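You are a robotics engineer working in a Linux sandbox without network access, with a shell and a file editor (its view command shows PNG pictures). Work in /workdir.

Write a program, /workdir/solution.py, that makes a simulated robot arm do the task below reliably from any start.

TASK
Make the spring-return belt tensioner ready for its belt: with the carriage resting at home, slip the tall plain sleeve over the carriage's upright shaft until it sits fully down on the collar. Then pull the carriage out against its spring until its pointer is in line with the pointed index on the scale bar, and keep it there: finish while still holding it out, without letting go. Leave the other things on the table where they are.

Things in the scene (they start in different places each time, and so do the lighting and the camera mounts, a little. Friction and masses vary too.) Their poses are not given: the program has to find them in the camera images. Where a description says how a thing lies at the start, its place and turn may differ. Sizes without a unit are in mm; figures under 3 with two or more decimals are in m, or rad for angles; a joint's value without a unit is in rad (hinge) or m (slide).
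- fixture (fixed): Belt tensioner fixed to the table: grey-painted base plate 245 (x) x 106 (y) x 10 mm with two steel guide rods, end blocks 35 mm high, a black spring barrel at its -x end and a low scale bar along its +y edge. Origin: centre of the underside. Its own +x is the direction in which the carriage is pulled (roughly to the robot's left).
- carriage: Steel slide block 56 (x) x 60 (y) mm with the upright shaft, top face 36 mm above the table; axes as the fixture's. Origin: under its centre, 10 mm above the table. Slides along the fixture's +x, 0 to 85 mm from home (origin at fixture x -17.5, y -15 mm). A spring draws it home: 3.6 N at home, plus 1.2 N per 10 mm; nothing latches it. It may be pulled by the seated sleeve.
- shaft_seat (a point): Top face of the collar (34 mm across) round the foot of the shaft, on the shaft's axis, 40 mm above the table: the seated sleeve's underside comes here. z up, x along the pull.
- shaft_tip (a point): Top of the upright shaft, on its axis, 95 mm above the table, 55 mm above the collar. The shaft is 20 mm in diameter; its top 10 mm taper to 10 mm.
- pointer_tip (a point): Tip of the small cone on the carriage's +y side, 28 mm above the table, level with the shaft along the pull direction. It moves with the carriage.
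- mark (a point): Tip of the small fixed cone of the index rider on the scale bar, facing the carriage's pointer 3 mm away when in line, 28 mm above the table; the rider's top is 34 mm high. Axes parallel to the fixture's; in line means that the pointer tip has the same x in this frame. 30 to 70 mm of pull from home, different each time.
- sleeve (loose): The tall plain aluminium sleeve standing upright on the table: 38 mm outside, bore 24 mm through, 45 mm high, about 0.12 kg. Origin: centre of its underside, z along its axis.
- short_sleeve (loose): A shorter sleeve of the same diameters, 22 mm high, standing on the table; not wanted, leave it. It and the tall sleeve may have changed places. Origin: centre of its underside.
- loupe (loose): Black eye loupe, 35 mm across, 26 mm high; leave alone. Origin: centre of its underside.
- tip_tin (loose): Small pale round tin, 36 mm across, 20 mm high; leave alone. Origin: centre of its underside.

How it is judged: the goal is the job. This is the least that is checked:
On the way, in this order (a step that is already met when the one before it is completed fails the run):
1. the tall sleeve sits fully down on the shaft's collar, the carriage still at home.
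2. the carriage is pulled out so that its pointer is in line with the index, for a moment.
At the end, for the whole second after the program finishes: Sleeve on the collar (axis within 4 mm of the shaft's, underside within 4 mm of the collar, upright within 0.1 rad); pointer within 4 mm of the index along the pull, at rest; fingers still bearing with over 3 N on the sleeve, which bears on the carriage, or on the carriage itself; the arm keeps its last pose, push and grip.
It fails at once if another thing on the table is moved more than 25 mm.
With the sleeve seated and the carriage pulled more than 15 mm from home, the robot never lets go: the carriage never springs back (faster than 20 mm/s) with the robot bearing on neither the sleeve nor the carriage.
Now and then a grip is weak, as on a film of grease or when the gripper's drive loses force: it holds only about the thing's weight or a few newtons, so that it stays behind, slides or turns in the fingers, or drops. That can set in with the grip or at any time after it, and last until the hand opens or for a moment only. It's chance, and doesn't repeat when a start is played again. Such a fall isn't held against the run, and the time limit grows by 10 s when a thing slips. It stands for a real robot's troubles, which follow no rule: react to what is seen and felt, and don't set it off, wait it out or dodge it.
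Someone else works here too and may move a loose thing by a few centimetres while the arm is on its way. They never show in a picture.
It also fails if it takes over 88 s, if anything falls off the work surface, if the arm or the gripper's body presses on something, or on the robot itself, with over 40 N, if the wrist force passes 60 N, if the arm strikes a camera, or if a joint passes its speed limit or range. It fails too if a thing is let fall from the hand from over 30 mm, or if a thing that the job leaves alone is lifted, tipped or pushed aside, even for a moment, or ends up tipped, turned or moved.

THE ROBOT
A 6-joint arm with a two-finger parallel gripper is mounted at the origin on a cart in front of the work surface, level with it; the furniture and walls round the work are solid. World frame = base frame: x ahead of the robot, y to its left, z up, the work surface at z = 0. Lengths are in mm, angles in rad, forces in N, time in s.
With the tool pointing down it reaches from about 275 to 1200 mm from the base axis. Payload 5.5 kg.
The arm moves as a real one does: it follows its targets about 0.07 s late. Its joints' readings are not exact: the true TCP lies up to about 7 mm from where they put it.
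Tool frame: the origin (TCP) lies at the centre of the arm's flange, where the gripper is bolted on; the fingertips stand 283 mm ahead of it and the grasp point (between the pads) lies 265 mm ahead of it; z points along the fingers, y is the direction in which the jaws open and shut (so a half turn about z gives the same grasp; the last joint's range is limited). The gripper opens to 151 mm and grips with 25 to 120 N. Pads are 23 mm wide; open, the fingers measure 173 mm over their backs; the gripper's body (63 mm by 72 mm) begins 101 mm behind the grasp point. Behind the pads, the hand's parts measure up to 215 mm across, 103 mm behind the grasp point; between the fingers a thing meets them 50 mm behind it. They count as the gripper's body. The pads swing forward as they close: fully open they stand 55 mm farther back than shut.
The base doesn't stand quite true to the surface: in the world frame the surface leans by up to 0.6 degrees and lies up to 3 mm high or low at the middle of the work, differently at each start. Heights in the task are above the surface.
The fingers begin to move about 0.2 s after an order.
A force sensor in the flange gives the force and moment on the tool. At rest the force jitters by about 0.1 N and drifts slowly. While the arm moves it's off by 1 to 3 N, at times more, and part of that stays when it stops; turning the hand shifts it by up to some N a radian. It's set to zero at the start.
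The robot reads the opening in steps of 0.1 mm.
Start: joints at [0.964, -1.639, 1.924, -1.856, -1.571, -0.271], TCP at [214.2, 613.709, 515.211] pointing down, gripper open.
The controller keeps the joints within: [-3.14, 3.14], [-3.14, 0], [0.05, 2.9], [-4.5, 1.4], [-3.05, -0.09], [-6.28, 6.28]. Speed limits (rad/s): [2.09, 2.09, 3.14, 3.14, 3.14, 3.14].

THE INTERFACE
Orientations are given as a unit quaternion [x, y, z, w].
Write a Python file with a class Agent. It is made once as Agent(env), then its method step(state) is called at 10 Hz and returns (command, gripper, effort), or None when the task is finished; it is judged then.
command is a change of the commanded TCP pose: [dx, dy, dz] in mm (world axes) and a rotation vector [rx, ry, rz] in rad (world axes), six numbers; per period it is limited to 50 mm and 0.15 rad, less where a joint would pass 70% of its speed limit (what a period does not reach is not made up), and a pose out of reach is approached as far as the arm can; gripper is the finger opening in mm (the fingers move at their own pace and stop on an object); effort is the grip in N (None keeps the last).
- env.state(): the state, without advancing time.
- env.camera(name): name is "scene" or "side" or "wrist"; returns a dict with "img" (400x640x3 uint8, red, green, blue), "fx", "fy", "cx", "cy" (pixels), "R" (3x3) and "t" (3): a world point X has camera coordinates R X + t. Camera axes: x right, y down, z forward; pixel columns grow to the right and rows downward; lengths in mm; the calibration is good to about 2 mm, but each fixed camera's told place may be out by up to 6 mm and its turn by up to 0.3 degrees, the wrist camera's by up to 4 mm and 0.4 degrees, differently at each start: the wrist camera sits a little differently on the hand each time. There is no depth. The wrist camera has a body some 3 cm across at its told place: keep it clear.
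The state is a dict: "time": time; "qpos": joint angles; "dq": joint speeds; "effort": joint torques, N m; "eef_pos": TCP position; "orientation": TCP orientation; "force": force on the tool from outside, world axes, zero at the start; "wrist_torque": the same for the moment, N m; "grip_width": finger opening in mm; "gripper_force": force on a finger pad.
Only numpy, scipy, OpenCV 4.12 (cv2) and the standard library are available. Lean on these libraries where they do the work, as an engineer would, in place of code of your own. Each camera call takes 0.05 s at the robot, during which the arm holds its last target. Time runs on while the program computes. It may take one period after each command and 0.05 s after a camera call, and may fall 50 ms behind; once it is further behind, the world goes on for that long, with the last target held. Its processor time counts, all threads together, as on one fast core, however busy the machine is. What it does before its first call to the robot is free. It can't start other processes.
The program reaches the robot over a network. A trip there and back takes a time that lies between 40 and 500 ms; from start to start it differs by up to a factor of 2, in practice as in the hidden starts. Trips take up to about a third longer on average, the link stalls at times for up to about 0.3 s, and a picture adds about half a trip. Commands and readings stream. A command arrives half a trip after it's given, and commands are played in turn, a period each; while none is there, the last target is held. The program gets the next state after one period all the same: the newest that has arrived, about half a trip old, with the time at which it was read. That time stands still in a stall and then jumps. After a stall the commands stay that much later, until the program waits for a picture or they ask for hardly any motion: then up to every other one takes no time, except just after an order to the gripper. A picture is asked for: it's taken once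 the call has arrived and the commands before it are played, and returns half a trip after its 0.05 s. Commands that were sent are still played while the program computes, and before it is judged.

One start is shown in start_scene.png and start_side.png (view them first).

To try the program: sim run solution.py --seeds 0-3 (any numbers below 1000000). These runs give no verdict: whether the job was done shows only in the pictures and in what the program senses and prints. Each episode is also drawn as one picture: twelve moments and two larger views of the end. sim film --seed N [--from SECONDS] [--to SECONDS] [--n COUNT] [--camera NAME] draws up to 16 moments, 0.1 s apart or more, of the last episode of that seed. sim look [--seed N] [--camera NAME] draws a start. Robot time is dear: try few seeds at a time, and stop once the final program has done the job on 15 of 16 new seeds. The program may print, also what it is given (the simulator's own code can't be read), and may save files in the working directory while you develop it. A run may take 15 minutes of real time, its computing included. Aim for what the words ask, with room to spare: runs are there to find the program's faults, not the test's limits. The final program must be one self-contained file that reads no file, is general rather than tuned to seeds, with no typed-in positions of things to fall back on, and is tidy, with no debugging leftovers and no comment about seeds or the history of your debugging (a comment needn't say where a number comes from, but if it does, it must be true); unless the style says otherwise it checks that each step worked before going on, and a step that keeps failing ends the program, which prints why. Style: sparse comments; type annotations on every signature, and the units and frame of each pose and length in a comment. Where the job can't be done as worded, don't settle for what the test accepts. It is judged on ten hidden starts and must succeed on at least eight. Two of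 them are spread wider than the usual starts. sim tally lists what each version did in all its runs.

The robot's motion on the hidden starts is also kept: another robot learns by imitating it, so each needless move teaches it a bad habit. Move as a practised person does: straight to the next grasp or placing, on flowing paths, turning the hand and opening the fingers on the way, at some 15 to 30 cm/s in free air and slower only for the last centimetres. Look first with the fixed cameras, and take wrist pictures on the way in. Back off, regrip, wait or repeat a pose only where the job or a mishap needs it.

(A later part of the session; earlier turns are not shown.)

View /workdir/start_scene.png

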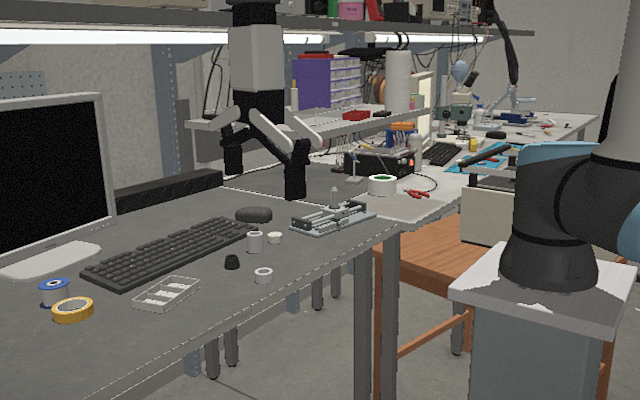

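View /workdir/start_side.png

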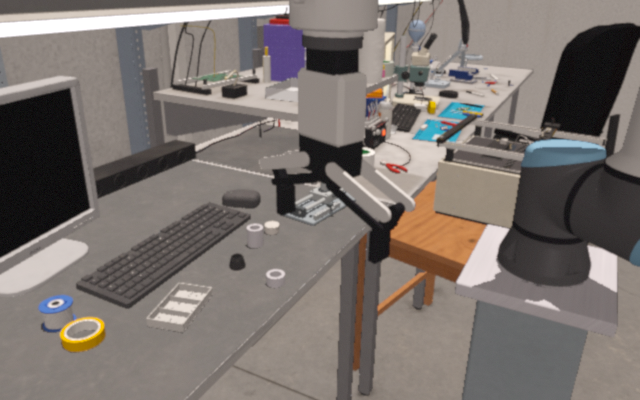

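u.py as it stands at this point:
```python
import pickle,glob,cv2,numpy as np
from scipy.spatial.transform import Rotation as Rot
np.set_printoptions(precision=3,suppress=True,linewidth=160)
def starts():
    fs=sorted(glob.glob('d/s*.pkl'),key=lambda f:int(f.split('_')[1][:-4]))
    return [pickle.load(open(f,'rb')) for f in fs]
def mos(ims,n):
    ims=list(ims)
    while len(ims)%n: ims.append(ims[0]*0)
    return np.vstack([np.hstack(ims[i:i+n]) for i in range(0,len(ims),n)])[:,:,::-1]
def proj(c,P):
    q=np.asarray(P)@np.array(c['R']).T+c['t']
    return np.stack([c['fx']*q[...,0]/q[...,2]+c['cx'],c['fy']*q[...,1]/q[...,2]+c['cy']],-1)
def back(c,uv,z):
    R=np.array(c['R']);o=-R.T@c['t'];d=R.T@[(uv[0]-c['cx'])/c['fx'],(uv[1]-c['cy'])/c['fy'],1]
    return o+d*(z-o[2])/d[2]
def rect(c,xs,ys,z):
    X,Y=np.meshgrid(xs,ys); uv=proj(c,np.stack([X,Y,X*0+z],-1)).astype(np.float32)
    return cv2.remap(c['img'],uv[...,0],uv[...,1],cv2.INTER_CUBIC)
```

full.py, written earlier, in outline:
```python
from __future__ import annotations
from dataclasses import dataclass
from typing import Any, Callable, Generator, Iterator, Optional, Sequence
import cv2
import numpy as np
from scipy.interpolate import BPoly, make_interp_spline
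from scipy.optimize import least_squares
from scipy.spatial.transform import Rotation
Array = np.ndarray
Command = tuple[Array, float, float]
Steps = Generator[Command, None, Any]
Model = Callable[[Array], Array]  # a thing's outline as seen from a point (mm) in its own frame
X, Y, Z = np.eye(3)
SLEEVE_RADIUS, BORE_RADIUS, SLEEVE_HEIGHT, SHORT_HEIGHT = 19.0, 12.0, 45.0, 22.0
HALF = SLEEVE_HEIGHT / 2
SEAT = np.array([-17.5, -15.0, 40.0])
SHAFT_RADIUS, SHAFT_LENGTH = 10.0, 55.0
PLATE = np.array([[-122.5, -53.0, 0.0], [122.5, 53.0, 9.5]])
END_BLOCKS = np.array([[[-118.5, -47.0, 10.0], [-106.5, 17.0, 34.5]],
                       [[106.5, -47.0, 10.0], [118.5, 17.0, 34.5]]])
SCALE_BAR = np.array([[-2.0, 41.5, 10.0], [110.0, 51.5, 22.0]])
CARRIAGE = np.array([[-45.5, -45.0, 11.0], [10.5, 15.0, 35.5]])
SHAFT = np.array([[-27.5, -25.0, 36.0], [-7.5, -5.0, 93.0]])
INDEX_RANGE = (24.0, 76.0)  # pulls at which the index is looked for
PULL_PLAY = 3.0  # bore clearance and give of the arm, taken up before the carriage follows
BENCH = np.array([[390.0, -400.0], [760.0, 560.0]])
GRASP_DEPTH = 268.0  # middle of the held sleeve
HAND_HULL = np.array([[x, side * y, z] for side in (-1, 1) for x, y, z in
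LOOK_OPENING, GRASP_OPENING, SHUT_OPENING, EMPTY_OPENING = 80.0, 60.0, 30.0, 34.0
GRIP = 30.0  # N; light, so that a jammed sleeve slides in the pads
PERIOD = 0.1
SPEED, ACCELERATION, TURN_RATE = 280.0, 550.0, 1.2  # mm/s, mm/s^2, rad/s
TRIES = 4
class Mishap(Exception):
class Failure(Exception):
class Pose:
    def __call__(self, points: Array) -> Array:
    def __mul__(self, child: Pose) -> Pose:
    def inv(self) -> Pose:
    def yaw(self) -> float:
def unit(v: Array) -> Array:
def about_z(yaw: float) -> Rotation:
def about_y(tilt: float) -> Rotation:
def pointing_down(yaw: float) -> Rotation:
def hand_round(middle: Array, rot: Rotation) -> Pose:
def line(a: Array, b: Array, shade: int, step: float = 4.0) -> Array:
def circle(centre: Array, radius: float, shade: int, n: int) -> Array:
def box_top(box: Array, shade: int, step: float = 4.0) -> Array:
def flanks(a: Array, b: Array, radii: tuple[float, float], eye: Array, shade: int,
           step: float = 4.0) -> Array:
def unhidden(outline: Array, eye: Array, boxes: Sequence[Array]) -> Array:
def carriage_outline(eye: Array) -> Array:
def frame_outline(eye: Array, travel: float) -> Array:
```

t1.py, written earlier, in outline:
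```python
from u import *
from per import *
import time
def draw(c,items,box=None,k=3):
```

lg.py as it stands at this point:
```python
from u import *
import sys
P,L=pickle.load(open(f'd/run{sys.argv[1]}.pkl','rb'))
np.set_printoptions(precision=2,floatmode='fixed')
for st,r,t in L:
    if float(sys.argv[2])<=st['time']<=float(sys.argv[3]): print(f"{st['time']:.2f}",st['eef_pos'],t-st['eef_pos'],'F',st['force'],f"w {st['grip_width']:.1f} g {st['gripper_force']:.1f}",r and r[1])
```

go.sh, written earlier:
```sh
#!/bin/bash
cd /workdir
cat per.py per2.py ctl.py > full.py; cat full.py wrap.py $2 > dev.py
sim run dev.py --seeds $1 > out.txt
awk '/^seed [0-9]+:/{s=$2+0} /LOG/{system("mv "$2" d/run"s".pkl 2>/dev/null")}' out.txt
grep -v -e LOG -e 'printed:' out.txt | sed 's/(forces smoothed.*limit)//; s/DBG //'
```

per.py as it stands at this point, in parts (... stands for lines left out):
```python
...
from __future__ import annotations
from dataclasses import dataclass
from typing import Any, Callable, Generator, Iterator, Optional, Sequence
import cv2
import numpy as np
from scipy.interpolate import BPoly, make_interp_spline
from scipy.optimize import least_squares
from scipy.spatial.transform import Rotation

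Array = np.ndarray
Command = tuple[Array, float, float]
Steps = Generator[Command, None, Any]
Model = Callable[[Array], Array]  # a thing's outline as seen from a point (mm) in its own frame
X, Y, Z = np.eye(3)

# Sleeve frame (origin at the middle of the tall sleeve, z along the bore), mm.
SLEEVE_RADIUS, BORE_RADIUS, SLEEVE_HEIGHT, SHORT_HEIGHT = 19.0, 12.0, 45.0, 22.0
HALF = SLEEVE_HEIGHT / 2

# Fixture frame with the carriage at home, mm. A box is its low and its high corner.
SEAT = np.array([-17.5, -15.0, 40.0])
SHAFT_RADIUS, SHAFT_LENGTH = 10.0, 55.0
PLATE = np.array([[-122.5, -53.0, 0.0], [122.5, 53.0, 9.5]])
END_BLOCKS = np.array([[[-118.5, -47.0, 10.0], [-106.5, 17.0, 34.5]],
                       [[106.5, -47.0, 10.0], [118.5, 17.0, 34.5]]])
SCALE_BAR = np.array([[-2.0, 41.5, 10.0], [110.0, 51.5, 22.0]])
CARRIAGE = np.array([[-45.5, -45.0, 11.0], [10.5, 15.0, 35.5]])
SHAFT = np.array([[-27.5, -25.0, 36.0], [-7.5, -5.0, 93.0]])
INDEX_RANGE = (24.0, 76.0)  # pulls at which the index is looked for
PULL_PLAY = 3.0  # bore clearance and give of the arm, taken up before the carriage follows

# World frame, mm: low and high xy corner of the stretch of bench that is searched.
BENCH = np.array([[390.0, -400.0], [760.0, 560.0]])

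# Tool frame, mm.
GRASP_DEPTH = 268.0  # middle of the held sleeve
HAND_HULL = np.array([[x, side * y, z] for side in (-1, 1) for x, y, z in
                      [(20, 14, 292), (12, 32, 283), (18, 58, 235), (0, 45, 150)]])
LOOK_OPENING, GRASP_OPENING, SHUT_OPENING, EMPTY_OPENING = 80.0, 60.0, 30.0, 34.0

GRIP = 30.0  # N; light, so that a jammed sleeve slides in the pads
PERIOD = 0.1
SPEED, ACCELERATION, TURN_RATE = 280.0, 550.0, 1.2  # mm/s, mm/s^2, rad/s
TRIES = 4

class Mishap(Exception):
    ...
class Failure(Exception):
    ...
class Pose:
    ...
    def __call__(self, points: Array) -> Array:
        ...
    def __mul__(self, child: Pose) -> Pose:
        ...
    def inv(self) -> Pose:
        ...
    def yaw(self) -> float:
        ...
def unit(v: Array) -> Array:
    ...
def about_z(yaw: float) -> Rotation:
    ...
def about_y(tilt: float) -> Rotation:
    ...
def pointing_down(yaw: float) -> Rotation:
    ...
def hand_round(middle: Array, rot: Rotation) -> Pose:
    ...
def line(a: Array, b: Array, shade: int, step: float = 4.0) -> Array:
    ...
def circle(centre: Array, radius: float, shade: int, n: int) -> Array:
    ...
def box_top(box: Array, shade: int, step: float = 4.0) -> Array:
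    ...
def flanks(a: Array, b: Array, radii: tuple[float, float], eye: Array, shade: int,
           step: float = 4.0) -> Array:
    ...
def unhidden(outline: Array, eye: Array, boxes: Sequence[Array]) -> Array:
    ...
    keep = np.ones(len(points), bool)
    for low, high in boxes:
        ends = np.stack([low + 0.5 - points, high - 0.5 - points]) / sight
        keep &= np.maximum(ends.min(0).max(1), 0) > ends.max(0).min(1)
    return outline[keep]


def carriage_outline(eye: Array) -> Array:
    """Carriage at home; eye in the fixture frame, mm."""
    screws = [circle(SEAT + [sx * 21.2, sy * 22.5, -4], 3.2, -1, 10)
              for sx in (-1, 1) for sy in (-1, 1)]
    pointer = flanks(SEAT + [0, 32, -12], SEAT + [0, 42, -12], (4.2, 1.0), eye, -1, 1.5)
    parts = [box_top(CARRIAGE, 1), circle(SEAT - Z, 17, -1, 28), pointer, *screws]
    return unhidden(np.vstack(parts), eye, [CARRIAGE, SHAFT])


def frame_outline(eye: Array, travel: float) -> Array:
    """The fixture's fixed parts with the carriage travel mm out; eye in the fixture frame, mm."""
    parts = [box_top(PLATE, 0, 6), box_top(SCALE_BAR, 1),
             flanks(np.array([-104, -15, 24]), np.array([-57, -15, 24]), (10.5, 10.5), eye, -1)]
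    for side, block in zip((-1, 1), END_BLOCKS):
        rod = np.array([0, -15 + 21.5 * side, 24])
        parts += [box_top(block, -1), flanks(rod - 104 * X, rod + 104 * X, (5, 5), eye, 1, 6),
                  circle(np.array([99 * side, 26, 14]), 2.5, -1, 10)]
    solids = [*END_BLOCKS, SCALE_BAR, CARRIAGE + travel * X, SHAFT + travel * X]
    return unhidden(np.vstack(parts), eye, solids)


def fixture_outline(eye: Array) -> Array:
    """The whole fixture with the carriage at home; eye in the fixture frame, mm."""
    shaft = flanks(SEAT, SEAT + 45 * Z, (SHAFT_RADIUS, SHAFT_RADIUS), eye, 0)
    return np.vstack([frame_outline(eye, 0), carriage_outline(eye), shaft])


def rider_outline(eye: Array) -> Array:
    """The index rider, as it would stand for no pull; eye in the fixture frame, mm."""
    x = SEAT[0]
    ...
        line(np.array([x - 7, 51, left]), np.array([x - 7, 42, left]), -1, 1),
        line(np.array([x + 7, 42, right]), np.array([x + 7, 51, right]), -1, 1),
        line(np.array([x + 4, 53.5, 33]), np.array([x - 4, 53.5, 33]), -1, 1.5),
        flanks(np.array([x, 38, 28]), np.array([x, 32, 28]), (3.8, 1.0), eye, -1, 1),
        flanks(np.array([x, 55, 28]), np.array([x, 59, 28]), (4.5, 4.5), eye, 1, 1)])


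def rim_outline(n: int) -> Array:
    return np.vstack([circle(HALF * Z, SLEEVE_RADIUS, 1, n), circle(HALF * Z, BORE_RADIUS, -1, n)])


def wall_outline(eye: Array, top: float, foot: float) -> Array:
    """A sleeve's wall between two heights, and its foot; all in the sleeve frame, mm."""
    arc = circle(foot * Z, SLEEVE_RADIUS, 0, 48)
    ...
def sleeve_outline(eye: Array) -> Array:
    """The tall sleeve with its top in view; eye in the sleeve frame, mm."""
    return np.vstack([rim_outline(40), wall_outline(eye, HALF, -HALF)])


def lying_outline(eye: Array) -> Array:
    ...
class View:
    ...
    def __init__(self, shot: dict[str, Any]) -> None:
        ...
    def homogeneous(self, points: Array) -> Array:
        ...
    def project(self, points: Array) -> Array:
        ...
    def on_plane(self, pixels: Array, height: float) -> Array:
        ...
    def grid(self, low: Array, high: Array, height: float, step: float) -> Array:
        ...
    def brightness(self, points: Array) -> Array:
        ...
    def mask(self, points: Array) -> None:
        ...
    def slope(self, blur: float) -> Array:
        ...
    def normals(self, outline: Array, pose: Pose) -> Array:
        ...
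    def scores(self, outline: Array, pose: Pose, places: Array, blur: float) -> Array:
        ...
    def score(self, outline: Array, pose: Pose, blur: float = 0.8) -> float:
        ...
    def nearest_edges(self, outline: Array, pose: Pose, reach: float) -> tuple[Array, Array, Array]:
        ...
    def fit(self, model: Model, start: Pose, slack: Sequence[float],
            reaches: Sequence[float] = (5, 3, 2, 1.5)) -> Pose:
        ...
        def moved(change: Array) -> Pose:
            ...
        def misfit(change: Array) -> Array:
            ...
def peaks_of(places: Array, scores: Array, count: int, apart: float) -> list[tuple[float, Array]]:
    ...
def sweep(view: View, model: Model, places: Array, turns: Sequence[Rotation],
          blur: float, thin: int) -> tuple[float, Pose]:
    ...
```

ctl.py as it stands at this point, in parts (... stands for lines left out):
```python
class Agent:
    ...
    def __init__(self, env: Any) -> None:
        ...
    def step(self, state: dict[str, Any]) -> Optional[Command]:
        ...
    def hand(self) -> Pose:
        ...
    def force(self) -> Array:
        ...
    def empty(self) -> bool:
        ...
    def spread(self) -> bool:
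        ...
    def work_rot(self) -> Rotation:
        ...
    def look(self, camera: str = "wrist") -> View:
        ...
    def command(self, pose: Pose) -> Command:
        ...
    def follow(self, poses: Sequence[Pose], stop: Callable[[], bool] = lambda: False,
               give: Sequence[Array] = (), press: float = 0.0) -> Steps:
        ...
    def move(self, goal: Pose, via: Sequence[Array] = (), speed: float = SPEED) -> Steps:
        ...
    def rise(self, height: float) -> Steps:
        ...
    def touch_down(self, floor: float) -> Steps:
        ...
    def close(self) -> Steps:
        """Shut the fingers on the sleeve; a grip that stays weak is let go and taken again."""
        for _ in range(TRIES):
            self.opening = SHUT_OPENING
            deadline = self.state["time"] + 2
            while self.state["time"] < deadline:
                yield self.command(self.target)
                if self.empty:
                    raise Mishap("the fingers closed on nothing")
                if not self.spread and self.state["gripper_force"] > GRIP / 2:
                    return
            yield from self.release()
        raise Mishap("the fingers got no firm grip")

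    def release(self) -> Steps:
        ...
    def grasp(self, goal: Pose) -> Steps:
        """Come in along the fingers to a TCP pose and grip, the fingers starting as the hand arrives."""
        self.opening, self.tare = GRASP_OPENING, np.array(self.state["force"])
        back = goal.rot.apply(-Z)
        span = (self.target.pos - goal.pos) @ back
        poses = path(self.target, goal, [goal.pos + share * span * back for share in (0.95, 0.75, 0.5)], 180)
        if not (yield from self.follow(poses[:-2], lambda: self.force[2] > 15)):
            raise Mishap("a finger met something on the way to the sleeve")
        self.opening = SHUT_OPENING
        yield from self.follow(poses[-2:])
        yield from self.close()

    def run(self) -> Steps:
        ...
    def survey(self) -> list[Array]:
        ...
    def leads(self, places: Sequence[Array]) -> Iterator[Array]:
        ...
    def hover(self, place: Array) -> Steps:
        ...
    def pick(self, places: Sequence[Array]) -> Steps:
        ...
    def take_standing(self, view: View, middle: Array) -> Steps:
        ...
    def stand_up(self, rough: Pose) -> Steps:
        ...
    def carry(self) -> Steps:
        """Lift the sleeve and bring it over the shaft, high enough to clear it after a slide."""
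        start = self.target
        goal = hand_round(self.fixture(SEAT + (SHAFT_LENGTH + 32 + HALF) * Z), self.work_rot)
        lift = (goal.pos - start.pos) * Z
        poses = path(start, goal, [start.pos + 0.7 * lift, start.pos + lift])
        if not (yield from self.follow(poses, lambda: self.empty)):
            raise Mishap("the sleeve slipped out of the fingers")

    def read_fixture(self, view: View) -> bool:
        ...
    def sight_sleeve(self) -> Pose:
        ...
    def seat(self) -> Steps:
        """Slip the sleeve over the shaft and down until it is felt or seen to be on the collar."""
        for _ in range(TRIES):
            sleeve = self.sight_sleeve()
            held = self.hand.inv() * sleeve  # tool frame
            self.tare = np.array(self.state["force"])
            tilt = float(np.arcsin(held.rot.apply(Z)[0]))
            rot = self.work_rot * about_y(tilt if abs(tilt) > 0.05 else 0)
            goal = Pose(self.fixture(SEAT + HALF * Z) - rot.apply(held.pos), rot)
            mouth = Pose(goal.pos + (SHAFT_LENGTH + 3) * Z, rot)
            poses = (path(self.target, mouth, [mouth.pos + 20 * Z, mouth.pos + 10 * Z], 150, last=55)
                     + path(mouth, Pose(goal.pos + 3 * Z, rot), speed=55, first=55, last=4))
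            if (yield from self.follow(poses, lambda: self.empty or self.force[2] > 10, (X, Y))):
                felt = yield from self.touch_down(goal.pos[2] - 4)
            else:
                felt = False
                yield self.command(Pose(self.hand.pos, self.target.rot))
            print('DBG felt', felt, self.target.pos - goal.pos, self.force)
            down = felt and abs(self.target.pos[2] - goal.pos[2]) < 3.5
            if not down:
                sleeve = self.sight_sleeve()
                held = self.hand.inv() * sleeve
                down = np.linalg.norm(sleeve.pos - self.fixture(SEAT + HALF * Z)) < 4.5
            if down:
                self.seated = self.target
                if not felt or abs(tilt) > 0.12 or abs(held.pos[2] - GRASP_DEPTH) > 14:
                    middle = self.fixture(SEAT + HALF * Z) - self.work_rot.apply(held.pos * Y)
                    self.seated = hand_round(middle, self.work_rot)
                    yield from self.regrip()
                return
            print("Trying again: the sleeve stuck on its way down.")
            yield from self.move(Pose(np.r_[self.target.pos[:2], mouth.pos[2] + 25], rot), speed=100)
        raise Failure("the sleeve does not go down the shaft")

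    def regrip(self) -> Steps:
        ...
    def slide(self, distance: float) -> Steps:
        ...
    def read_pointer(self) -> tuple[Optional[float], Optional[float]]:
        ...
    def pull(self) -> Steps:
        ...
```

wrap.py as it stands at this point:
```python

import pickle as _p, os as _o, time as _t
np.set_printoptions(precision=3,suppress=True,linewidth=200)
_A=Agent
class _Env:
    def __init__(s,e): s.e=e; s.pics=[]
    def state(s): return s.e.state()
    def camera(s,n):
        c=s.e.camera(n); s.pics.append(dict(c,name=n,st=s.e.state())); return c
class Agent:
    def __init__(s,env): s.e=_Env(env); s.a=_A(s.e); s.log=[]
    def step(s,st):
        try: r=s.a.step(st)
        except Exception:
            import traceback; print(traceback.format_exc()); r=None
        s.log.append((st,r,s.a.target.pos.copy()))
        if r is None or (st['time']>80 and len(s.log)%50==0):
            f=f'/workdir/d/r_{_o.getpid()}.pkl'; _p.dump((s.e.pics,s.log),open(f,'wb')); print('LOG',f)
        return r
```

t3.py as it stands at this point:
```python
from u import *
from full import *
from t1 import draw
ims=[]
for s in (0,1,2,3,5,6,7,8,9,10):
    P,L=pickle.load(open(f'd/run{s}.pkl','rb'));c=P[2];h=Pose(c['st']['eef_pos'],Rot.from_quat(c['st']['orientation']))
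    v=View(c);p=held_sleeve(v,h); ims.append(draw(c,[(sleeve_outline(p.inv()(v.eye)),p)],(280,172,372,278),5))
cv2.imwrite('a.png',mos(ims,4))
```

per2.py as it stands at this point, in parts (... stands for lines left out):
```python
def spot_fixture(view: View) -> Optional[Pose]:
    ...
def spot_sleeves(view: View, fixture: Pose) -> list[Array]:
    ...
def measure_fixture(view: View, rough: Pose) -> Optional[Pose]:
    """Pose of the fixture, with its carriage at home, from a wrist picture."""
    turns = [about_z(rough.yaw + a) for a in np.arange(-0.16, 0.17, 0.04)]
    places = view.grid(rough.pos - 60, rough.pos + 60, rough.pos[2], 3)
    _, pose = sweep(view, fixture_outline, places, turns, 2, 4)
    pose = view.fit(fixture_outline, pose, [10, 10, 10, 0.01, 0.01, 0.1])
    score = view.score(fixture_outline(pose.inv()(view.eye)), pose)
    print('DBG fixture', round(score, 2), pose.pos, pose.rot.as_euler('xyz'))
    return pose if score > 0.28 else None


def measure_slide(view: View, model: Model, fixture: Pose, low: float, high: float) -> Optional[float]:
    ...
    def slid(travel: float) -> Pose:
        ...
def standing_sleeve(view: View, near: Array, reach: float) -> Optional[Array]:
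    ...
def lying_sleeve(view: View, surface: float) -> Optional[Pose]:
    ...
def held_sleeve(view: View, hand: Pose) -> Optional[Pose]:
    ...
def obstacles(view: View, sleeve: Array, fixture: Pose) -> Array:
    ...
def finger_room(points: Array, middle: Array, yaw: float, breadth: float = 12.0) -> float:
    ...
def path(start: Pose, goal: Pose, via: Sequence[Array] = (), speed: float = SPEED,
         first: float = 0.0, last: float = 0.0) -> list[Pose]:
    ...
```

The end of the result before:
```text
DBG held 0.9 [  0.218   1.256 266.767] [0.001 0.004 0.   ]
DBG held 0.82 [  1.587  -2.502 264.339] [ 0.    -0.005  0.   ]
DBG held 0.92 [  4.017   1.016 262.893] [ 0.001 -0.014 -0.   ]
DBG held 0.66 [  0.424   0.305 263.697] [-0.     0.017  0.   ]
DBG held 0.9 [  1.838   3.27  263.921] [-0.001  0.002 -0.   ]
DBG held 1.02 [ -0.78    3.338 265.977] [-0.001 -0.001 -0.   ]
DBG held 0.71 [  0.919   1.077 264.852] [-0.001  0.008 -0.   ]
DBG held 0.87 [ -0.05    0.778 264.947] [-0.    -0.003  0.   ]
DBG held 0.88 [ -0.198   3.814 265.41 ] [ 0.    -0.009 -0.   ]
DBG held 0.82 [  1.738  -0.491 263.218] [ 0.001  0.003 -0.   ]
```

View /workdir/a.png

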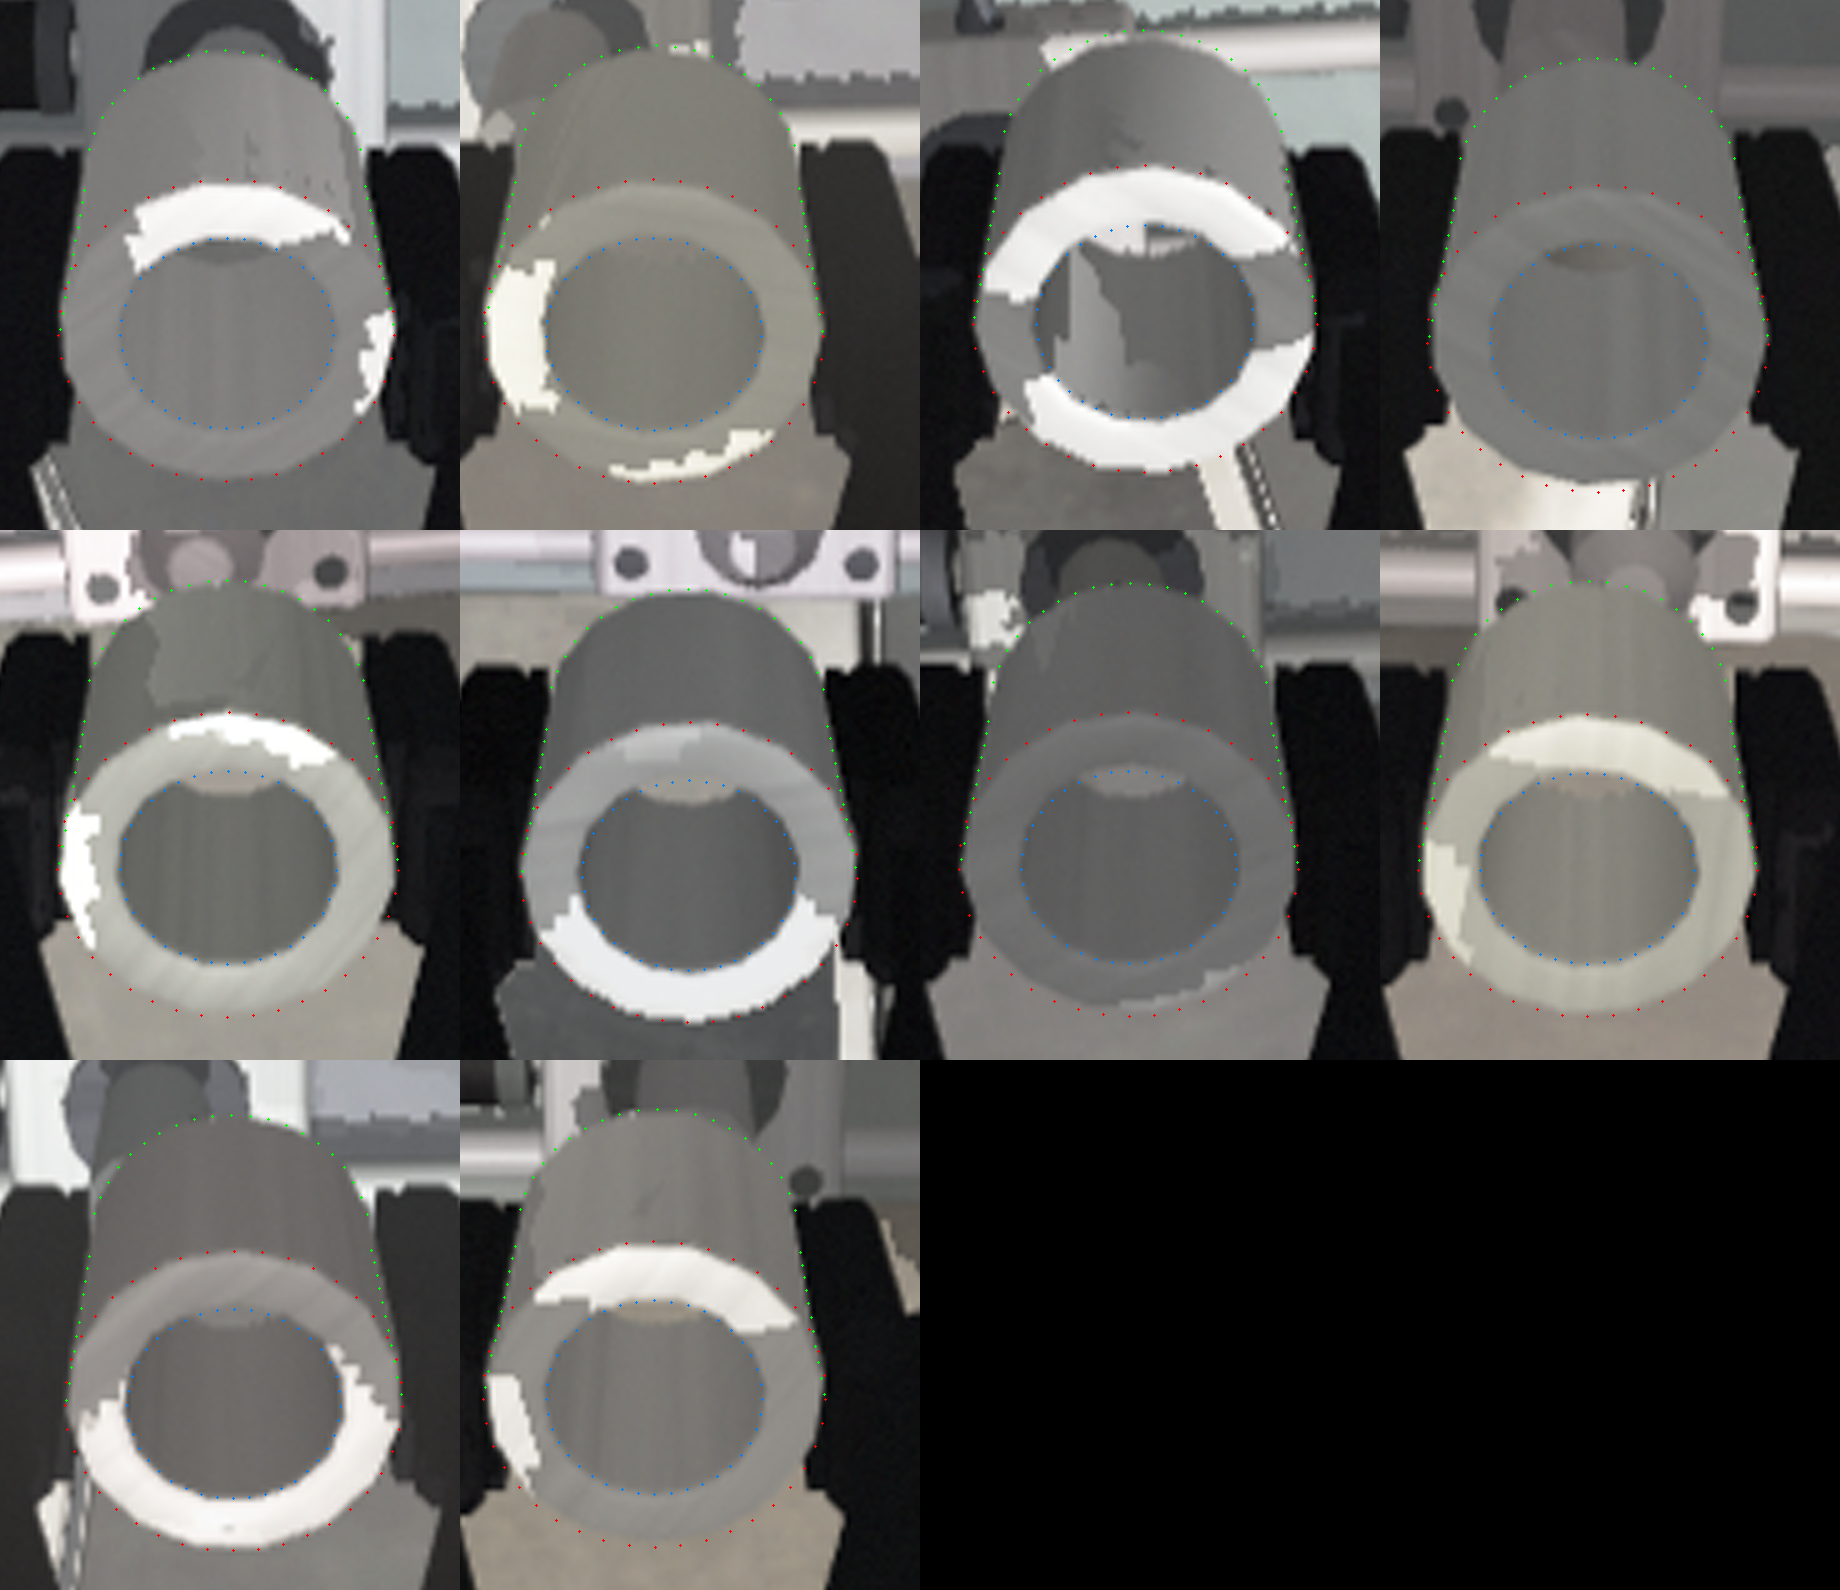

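```bash
cd /workdir; cat > ed.py <<'E'
def sub(f,*pairs):
    s=open(f).read()
    for a,b in zip(pairs[::2],pairs[1::2]):
        assert s.count(a)==1,(s.count(a),a)
        s=s.replace(a,b)
    open(f,'w').write(s)
E
python3 - <<'E'
from ed import sub
sub('per.py','''def rim_outline(n: int) -> Array:
    return np.vstack([circle(HALF * Z, SLEEVE_RADIUS, 1, n), circle(HALF * Z, BORE_RADIUS, -1, n)])''','''def rim_outline(n: int, shade: int = 1) -> Array:
    return np.vstack([circle(HALF * Z, SLEEVE_RADIUS, shade, n), circle(HALF * Z, BORE_RADIUS, -shade, n)])''',
'np.vstack([rim_outline(40), wall','np.vstack([rim_outline(40, 0), wall',
'= 19.0, 12.0, 45.0, 22.0','= 18.8, 11.9, 45.0, 22.0','z along the bore), mm.','z along the bore), mm.\n# The radii are the mean ones of the faceted walls.','30.0, 34.0','26.0, 31.0')
sub('ctl.py','''poses[:-2], lambda''','poses, lambda','''        self.opening = SHUT_OPENING
        yield from self.follow(poses[-2:])
''','',', the fingers starting as the hand arrives','')
sub('wrap.py',"(st['time']>80 and len(s.log)%50==0)","len(s.e.pics)!=getattr(s,'n',0) or len(s.log)%10==0","; print('LOG',f)","\n            if not hasattr(s,'n'): print('LOG',f)\n            s.n=len(s.e.pics)")
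E
./go.sh 11; cat > t4.py <<'E'
from u import *
import full
from full import *
from t1 import draw
full.print=lambda *a:0
import sys
ims=[];im2=[]
for s in sys.argv[1:]:
    P,L=pickle.load(open(f'd/run{s}.pkl','rb'))
    t2=P[2]['st']['time'];f0=P[2]['st']['force'][2]
    zc=[st['eef_pos'][2] for st,_,_ in L if st['time']>t2+1 and st['force'][2]-f0>4]
    out=[]
    v=View(P[0]);fx=spot_fixture(v);fx.pos[2]=-7
    c=P[2];h=Pose(c['st']['eef_pos'],Rot.from_quat(c['st']['orientation']))
    v=View(c);p=held_sleeve(v,h);v.mask(h(HAND_HULL));fx=measure_fixture(v,fx)
    hp=h.inv()(p.pos);pred=fx(SEAT+HALF*Z)[2]+hp[2]
    ims.append(draw(c,[(sleeve_outline(p.inv()(v.eye)),p)],(280,172,372,278),5));im2.append(draw(c,[(fixture_outline(fx.inv()(v.eye)),fx),(sleeve_outline(p.inv()(v.eye)),p)],(150,60,510,280),4))
    c=P[-1];h=Pose(c['st']['eef_pos'],Rot.from_quat(c['st']['orientation']));v=View(c);p2=held_sleeve(v,h)
    print(s,hp,h.inv()(p2.pos),round(v.score(sleeve_outline(p2.inv()(v.eye)),p2),2),fx.pos[2].round(1),fx.rot.as_euler('xyz')[:2],'contact-pred',round(zc[0]-pred,2) if zc else None)
cv2.imwrite('a.png',mos(ims,4));cv2.imwrite('b.png',mos(im2[-1:],1))
E
python3 t4.py 0 1 2 3 5 6 7 8 9 10 11; python3 lg.py 11 9 11
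```

View /workdir/b.png

```text
seed 11: ran (13.93 s, 0.54 s of it while the program computed)
  peaks : {'wrist_N': 45.11, 'joint_speed': 0.42}
    look scene 0.25 150.82399999999998 0.0 [ 0.311 -0.008  0.109]
    spot 0.38 [ 476.266 -147.565    0.   ] 1.27
    places [array([530.23 , 267.292,  22.5  ]), array([459.635, 403.458,  22.5  ])]
    look wrist 3.2333 79.968 0.0 [1.789 0.818 0.425]
    rim 0.88 [0.91, 0.91] [543.425 257.897  10.86 ]
    rim 0.66 [0.92, 0.94] [510.512 359.742 -12.035]
    discs [(0.43, array([55., 34.])), (0.35, array([ 68., -64.]))]
    discs [(0.89, array([89.,  6.])), (0.52, array([72., 57.]))]
    turn 0.0 35
    look wrist 7.6667 35.632 30.6 [ 0.071  0.527 -1.123]
    held 1.08 [  0.366   3.855 266.788] [ 0.002  0.003 -0.   ]
    fixture 0.65 [ 490.852 -158.727   -9.758] [ 0.001 -0.007  1.3  ]
    rider_outline 0.7 0.1 35.98
    felt True [0.    0.    1.113] [-10.685   8.495  26.535]
    look wrist 11.7583 35.632 30.7 [-1.694 -7.837 -0.668]
    held 1.17 [  1.143   1.72  265.128] [ 0.002 -0.004  0.   ]
    rider_outline 0.71 0.09 36.1
    carriage_outline 0.78 0.22 34.49
    pull 1.615836309501418 3.496876871598758
    look wrist 12.475 35.632 30.8 [-2.309 -8.231  0.023]
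    held 1.18 [  1.064   1.725 265.345] [ 0.002 -0.007  0.   ]
    rider_outline 0.71 0.08 36.01
    carriage_outline 0.78 0.24 36.01
    pull -0.005513893772850054 3.2392721806761244
    Holding the pointer 0.0 mm from the index, against 9 N.
seed 11 drawn, picture: /workdir/pics/film_36_11.png
1 run
0 [  1.24    1.236 264.625] [  2.019   1.044 264.256] 1.01 -3.3 [ 0.009 -0.002] contact-pred 1.99
1 [  2.303  -2.426 262.929] [  3.477  -2.561 261.475] 0.94 -6.7 [ 0.004 -0.005] contact-pred 2.04
2 [  3.465   1.198 262.996] [  4.122   0.67  262.34 ] 1.24 -9.4 [ 0.008 -0.01 ] contact-pred 0.64
3 [  1.112   0.314 263.659] [  1.759   0.188 263.12 ] 0.81 -9.1 [0.    0.001] contact-pred 2.55
5 [  2.384   3.239 262.748] [  2.772   1.198 261.538] 1.16 -10.3 [ 0.008 -0.009] contact-pred 3.09
6 [  0.06    3.338 264.33 ] [  0.506   1.329 263.304] 1.23 -2.9 [ 0.009 -0.   ] contact-pred 0.98
7 [  1.099   1.183 264.967] [  2.707  -0.829 262.461] 0.85 -5.5 [ 0.003 -0.006] contact-pred 1.3
8 [  0.692   0.812 263.529] [  2.356  -1.14  262.396] 1.13 -6.8 [ 0.009 -0.004] contact-pred 2.48
9 [  0.315   3.869 264.709] [  1.059   1.747 263.597] 1.16 -7.1 [ 0.004 -0.001] contact-pred 0.82
10 [  2.508  -0.455 261.773] [  2.87   -2.456 262.371] 1.01 -8.4 [ 0.006 -0.003] contact-pred 4.0
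11 [  0.366   3.855 266.788] [  1.064   1.725 265.345] 1.18 -9.7 [ 0.001 -0.006] contact-pred 1.01
9.07 [ 499.86 -183.82  349.95] [  0.00  -0.02 -19.49] F [ 1.74  0.96 -0.45] w 35.6 g 30.6 26.0
9.18 [ 499.84 -183.84  344.72] [  0.02  -0.00 -19.47] F [1.77 1.14 0.36] w 35.6 g 30.6 26.0
9.27 [ 499.83 -183.83  340.48] [  0.03  -0.01 -18.08] F [ 1.92  0.94 -0.29] w 35.6 g 30.6 26.0
9.37 [ 499.85 -183.85  335.64] [  0.01   0.01 -13.24] F [ 1.27  1.64 -0.03] w 35.6 g 30.6 26.0
9.47 [ 499.84 -183.83  330.39] [ 0.02 -0.01 -8.00] F [ 1.58  1.43 -0.86] w 35.6 g 30.6 26.0
9.58 [ 499.81 -183.82  324.81] [ 0.05 -0.02 -2.41] F [ 2.03  0.86 -0.87] w 35.6 g 30.6 26.0
9.68 [ 499.76 -183.80  322.35] [ 0.10 -0.04 -0.35] F [ 1.87  1.34 -0.59] w 35.6 g 30.6 26.0
9.77 [ 499.81 -183.82  322.17] [ 0.05 -0.02 -0.57] F [1.79 1.97 0.32] w 35.6 g 30.6 26.0
9.87 [ 499.83 -183.83  322.26] [ 0.03 -0.01 -1.06] F [2.12 2.11 0.35] w 35.6 g 30.6 26.0
9.97 [ 499.83 -183.82  322.23] [ 0.03 -0.02 -1.43] F [1.44 2.03 0.80] w 35.6 g 30.6 26.0
10.07 [ 499.83 -183.83  321.86] [ 0.03 -0.01 -1.46] F [1.31 1.94 0.15] w 35.6 g 30.6 26.0
10.17 [ 499.82 -183.82  321.47] [ 0.04 -0.02 -1.47] F [1.79 1.58 0.60] w 35.6 g 30.6 26.0
10.28 [ 499.83 -183.82  321.03] [ 0.03 -0.02 -1.43] F [2.12 1.79 0.87] w 35.6 g 30.6 26.0
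10.33 [ 499.84 -183.82  320.83] [ 0.02 -0.02 -1.63] F [2.09 2.12 0.24] w 35.6 g 30.6 26.0
10.47 [ 499.91 -183.86  320.51] [-0.05  0.02  0.00] F [-3.86  6.30 14.72] w 35.6 g 32.3 26.0
10.57 [ 499.95 -183.86  320.41] [0.38 2.21 0.37] F [-8.83  9.84 25.84] w 35.6 g 33.6 26.0
10.66 [ 499.99 -183.87  320.34] [1.89 8.43 0.86] F [-12.95  12.64  35.21] w 35.6 g 34.7 26.0
10.78 [ 500.01 -183.84  320.39] [ 3.63 15.42  1.18] F [-12.25  11.90  30.60] w 35.6 g 34.3 26.0
10.87 [ 499.96 -183.48  320.67] [ 5.62 22.02  0.94] F [1.63 0.89 0.35] w 35.6 g 30.7 26.0
10.97 [ 500.59 -180.81  320.83] [ 6.93 26.32  0.82] F [ 2.23 -0.03 -0.73] w 35.6 g 30.6 26.0
```

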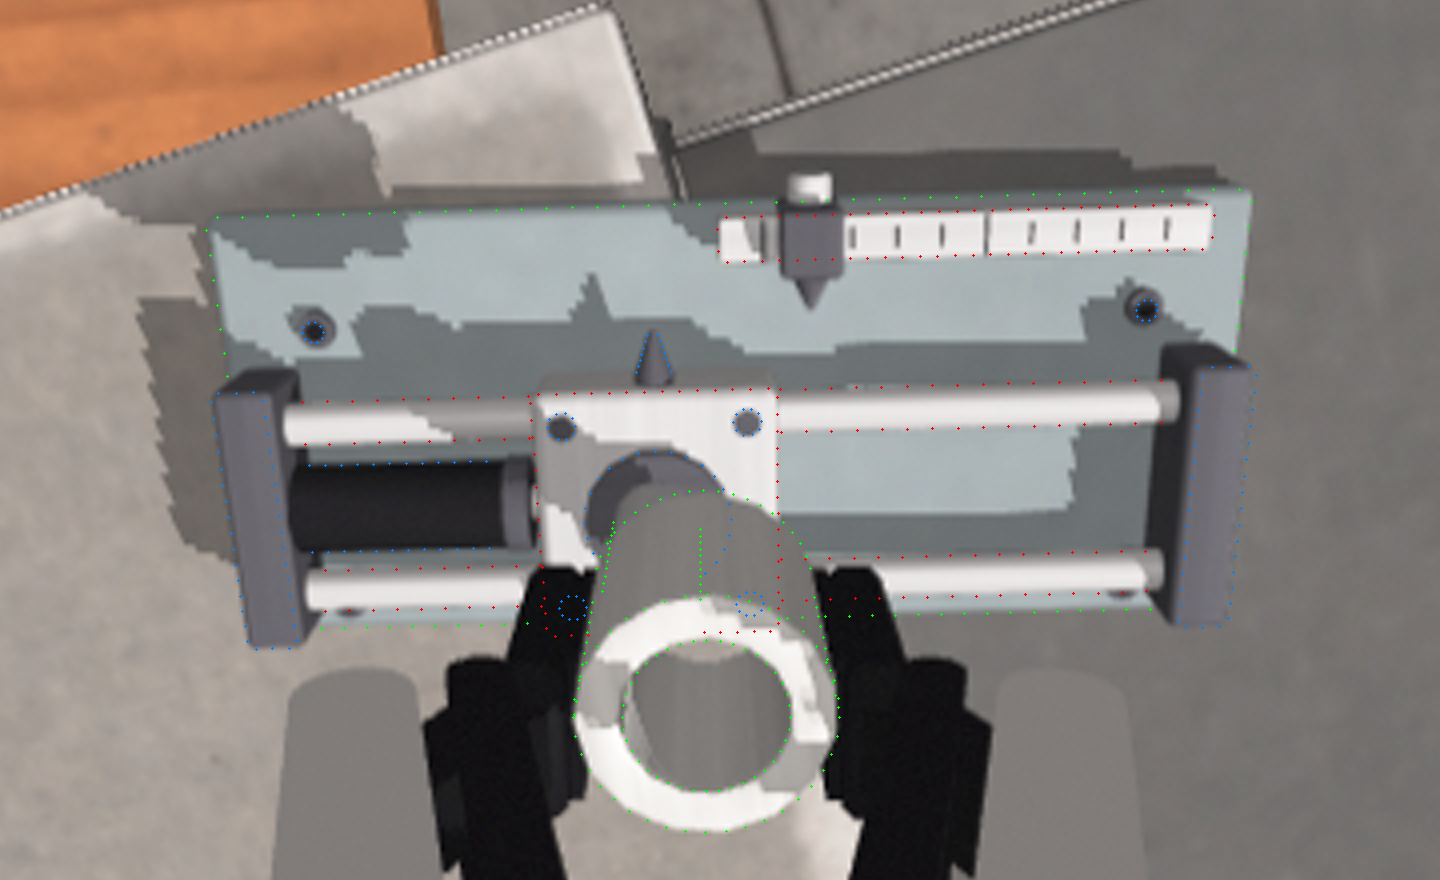

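```bash
cd /workdir; python3 - <<'E'
from ed import sub
s=open('per.py').read()
a=s.index('def carriage_outline');b=s.index('def fixture_outline')
s=s[:a]+'''def carriage_outline(eye: Array) -> Array:
    """Carriage at home; eye in the fixture frame, mm."""
    screws = [circle(SEAT + CARRIAGE_SCREW[:3] * [sx, sy, 1], CARRIAGE_SCREW[3], -1, 12)
              for sx in (-1, 1) for sy in (-1, 1)]
    pointer = flanks(SEAT + [0, 32, -12], SEAT + [0, 42, -12], (4.2, 1.0), eye, -1, 1.5)
    parts = [box_top(CARRIAGE, 1), circle(SEAT - Z, 17, -1, 28), pointer, *screws]
    return unhidden(np.vstack(parts), eye, [CARRIAGE, SHAFT])


def frame_outline(eye: Array, travel: float) -> Array:
    """The fixture's fixed parts with the carriage travel mm out; eye in the fixture frame, mm."""
    barrel = BARREL[:3]
    parts = [box_top(PLATE, 0, 6), box_top(SCALE_BAR, 1),
             flanks(barrel - 23 * X, barrel + 23 * X, (BARREL[3], BARREL[3]), eye, -1)]
    for side, block in zip((-1, 1), END_BLOCKS):
        rod = ROD[:3] * [1, side, 1] + SEAT * Y
        foot = np.array([side * np.abs(block[:, 0]).min(), SEAT[1], block[0, 2]])
        parts += [box_top(block, 0), line(foot + 30 * side * Y, foot - 30 * side * Y, -1),
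                  flanks(rod - 104 * X, rod + 104 * X, (ROD[3], ROD[3]), eye, 1, 6),
                  circle(PLATE_SCREW[:3] * [side, 1, 1], PLATE_SCREW[3], -1, 20)]
    solids = [*END_BLOCKS, SCALE_BAR, CARRIAGE + travel * X, SHAFT + travel * X]
    return unhidden(np.vstack(parts), eye, solids)


'''+s[b:]
s=s.replace('INDEX_RANGE =','''# Round parts, as centre and radius. The rod's y and the carriage's screw are taken from SEAT.
ROD = np.array([0.0, 21.5, 24.0, 5.0])
BARREL = np.array([-80.0, -15.0, 24.0, 10.5])
PLATE_SCREW = np.array([99.0, 26.0, 14.0, 2.5])
CARRIAGE_SCREW = np.array([21.2, 22.5, -4.0, 3.2])
INDEX_RANGE =''')
open('per.py','w').write(s)
sub('per2.py','''    pose = view.fit(fixture_outline, pose, [10, 10, 10, 0.01, 0.01, 0.1])
    score = view.score(fixture_outline(pose.inv()(view.eye)), pose)
''','''    sight = unit(view.eye - pose.pos)
    starts = [sweep(view, fixture_outline, view.grid(place - 5, place + 5, place[2], 1),
                    [about_z(pose.yaw + a) for a in (-0.02, 0, 0.02)], 1.2, 2)
              for place in pose.pos + np.outer(np.arange(-12, 13, 4), sight)]
    fits = [view.fit(fixture_outline, start, [10, 10, 10, 0.007, 0.007, 0.1], (3, 2, 1.5))
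            for _, start in sorted(starts, key=lambda item: -item[0])[:2]]
    score, pose = max(((view.score(fixture_outline(fit.inv()(view.eye)), fit), fit) for fit in fits),
                      key=lambda item: item[0])
''')
E
cat per.py per2.py ctl.py > full.py
cat > t5.py <<'E'
from u import *
import full
from full import *
full.print=lambda *a:0
cv2.setNumThreads(1)
data=[]
def H(c): return Pose(c['st']['eef_pos'],Rot.from_quat(c['st']['orientation']))
for f in sorted(glob.glob('d/w_*')):
    w=pickle.load(open(f,'rb'))[0];r=spot_fixture(View(w[0]));r.pos[2]=-7
    for i in (3,4,7,8):
        v=View(w[i]);v.usable[(200 if i<5 else 235):]=0;p=measure_fixture(v,r)
        if p: data.append([v,p])
for s in (0,1,2,3,5,6,7,8,9,10,11):
    P,L=pickle.load(open(f'd/run{s}.pkl','rb'));r=spot_fixture(View(P[0]));r.pos[2]=-7
    for c in P[2:4 if s<4 else 3]:
        v=View(c);v.mask(H(c)(HAND_HULL));data.append([v,measure_fixture(v,r)])
E_=END_BLOCKS
prm={'blk_out':[(E_,(0,0,0),-1),(E_,(1,1,0),1)],'blk_in':[(E_,(0,1,0),-1),(E_,(1,0,0),1)],'blk_y':[(E_,(i,j,1),2*j-1) for i in (0,1) for j in (0,1)],'blk_z':[(E_,(i,1,2),1) for i in(0,1)],'plate_z':[(PLATE,(1,2),1)],'car_z':[(CARRIAGE,(1,2),1)]}
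for n,ix in [('SCALE_BAR',[(0,0),(1,0),(0,1),(1,1),(1,2)]),('ROD',[1,2,3]),('BARREL',[2,3]),('PLATE_SCREW',[0,1,2,3]),('CARRIAGE_SCREW',[0,1,3])]:
    for i in ix: prm[f'{n}{i}']=[(getattr(full,n),i,1)]
def add(k,d):
    for a,i,s in prm[k]: a[i]+=s*d
from scipy.spatial import cKDTree
K=list(prm);tot=np.zeros(len(K))
for it in range(6):
    A=np.eye(len(K))*1.;b=-tot*1.;rs=[]
    for e in data:
        v=e[0];p=e[1]=v.fit(fixture_outline,Pose(e[1].pos,about_z(e[1].yaw)),[10,10,10,.007,.007,.1],(3,2,1.5));eye=p.inv()(v.eye);o=fixture_outline(eye)
        f,n,w=v.nearest_edges(o,p,2);res=lambda P:((v.project(p(P))-f)*n).sum(1);r=res(o[:,:3]);w=np.sqrt(w/(1+(r/.5)**2))/.6;J=[]
        for k in K:
            add(k,1e-3);o2=fixture_outline(eye);add(k,-1e-3);d,i=cKDTree(o2[:,:3]).query(o[:,:3]);J.append((res(o2[i,:3])-r)/1e-3*(d<.005))
        Jp=[(res(o[:,:3]+1e-3*a)-r)/1e-3 for a in np.eye(3)]+[(res(o[:,:3]+1e-5*np.cross(a,o[:,:3]))-r)/1e-5 for a in np.eye(3)]
        J=np.array(J).T*w[:,None];Jp=np.array(Jp).T*w[:,None];Hi=np.linalg.inv(Jp.T@Jp+np.diag([0,0,0,2e4,2e4,0]))
        A+=J.T@J-J.T@Jp@Hi@Jp.T@J;b-=J.T@(r*w);rs+=list(r[w>.5])
    d=np.linalg.solve(A,b);tot+=d
    for k,x in zip(K,d): add(k,x)
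    print(len(data),np.median(np.abs(rs)),np.mean([e[1].rot.as_euler('xyz')[:2] for e in data],0),np.mean([e[1].pos[2] for e in data]))
for n in 'PLATE END_BLOCKS SCALE_BAR CARRIAGE ROD BARREL PLATE_SCREW CARRIAGE_SCREW'.split(): print(n,getattr(full,n).round(2).tolist())
E
OMP_NUM_THREADS=1 python3 t5.py
```

```text
27 0.37500000330858657 [ 0.006 -0.003] -7.983601685607768
27 0.37499997230680726 [ 0.005 -0.003] -7.60600087598278
27 0.250000004447657 [ 0.005 -0.003] -7.444764416018838
27 0.2500000017470182 [ 0.004 -0.003] -7.0707434621508005
27 0.2499999994695552 [ 0.004 -0.003] -6.963545303212078
27 0.2499999985197121 [ 0.004 -0.003] -6.764648999511036
PLATE [[-122.5, -53.0, 0.0], [122.5, 53.0, 7.63]]
END_BLOCKS [[[-118.25, -47.08, 10.0], [-104.82, 17.08, 34.54]], [[104.82, -47.08, 10.0], [118.25, 17.08, 34.54]]]
SCALE_BAR [[-1.44, 41.95, 10.0], [109.17, 51.43, 23.4]]
CARRIAGE [[-45.5, -45.0, 11.0], [10.5, 15.0, 34.35]]
ROD [0.0, 21.28, 23.34, 4.15]
BARREL [-80.0, -15.0, 23.17, 10.8]
PLATE_SCREW [99.22, 26.19, 14.28, 2.46]
CARRIAGE_SCREW [21.22, 22.15, -4.0, 3.12]
```

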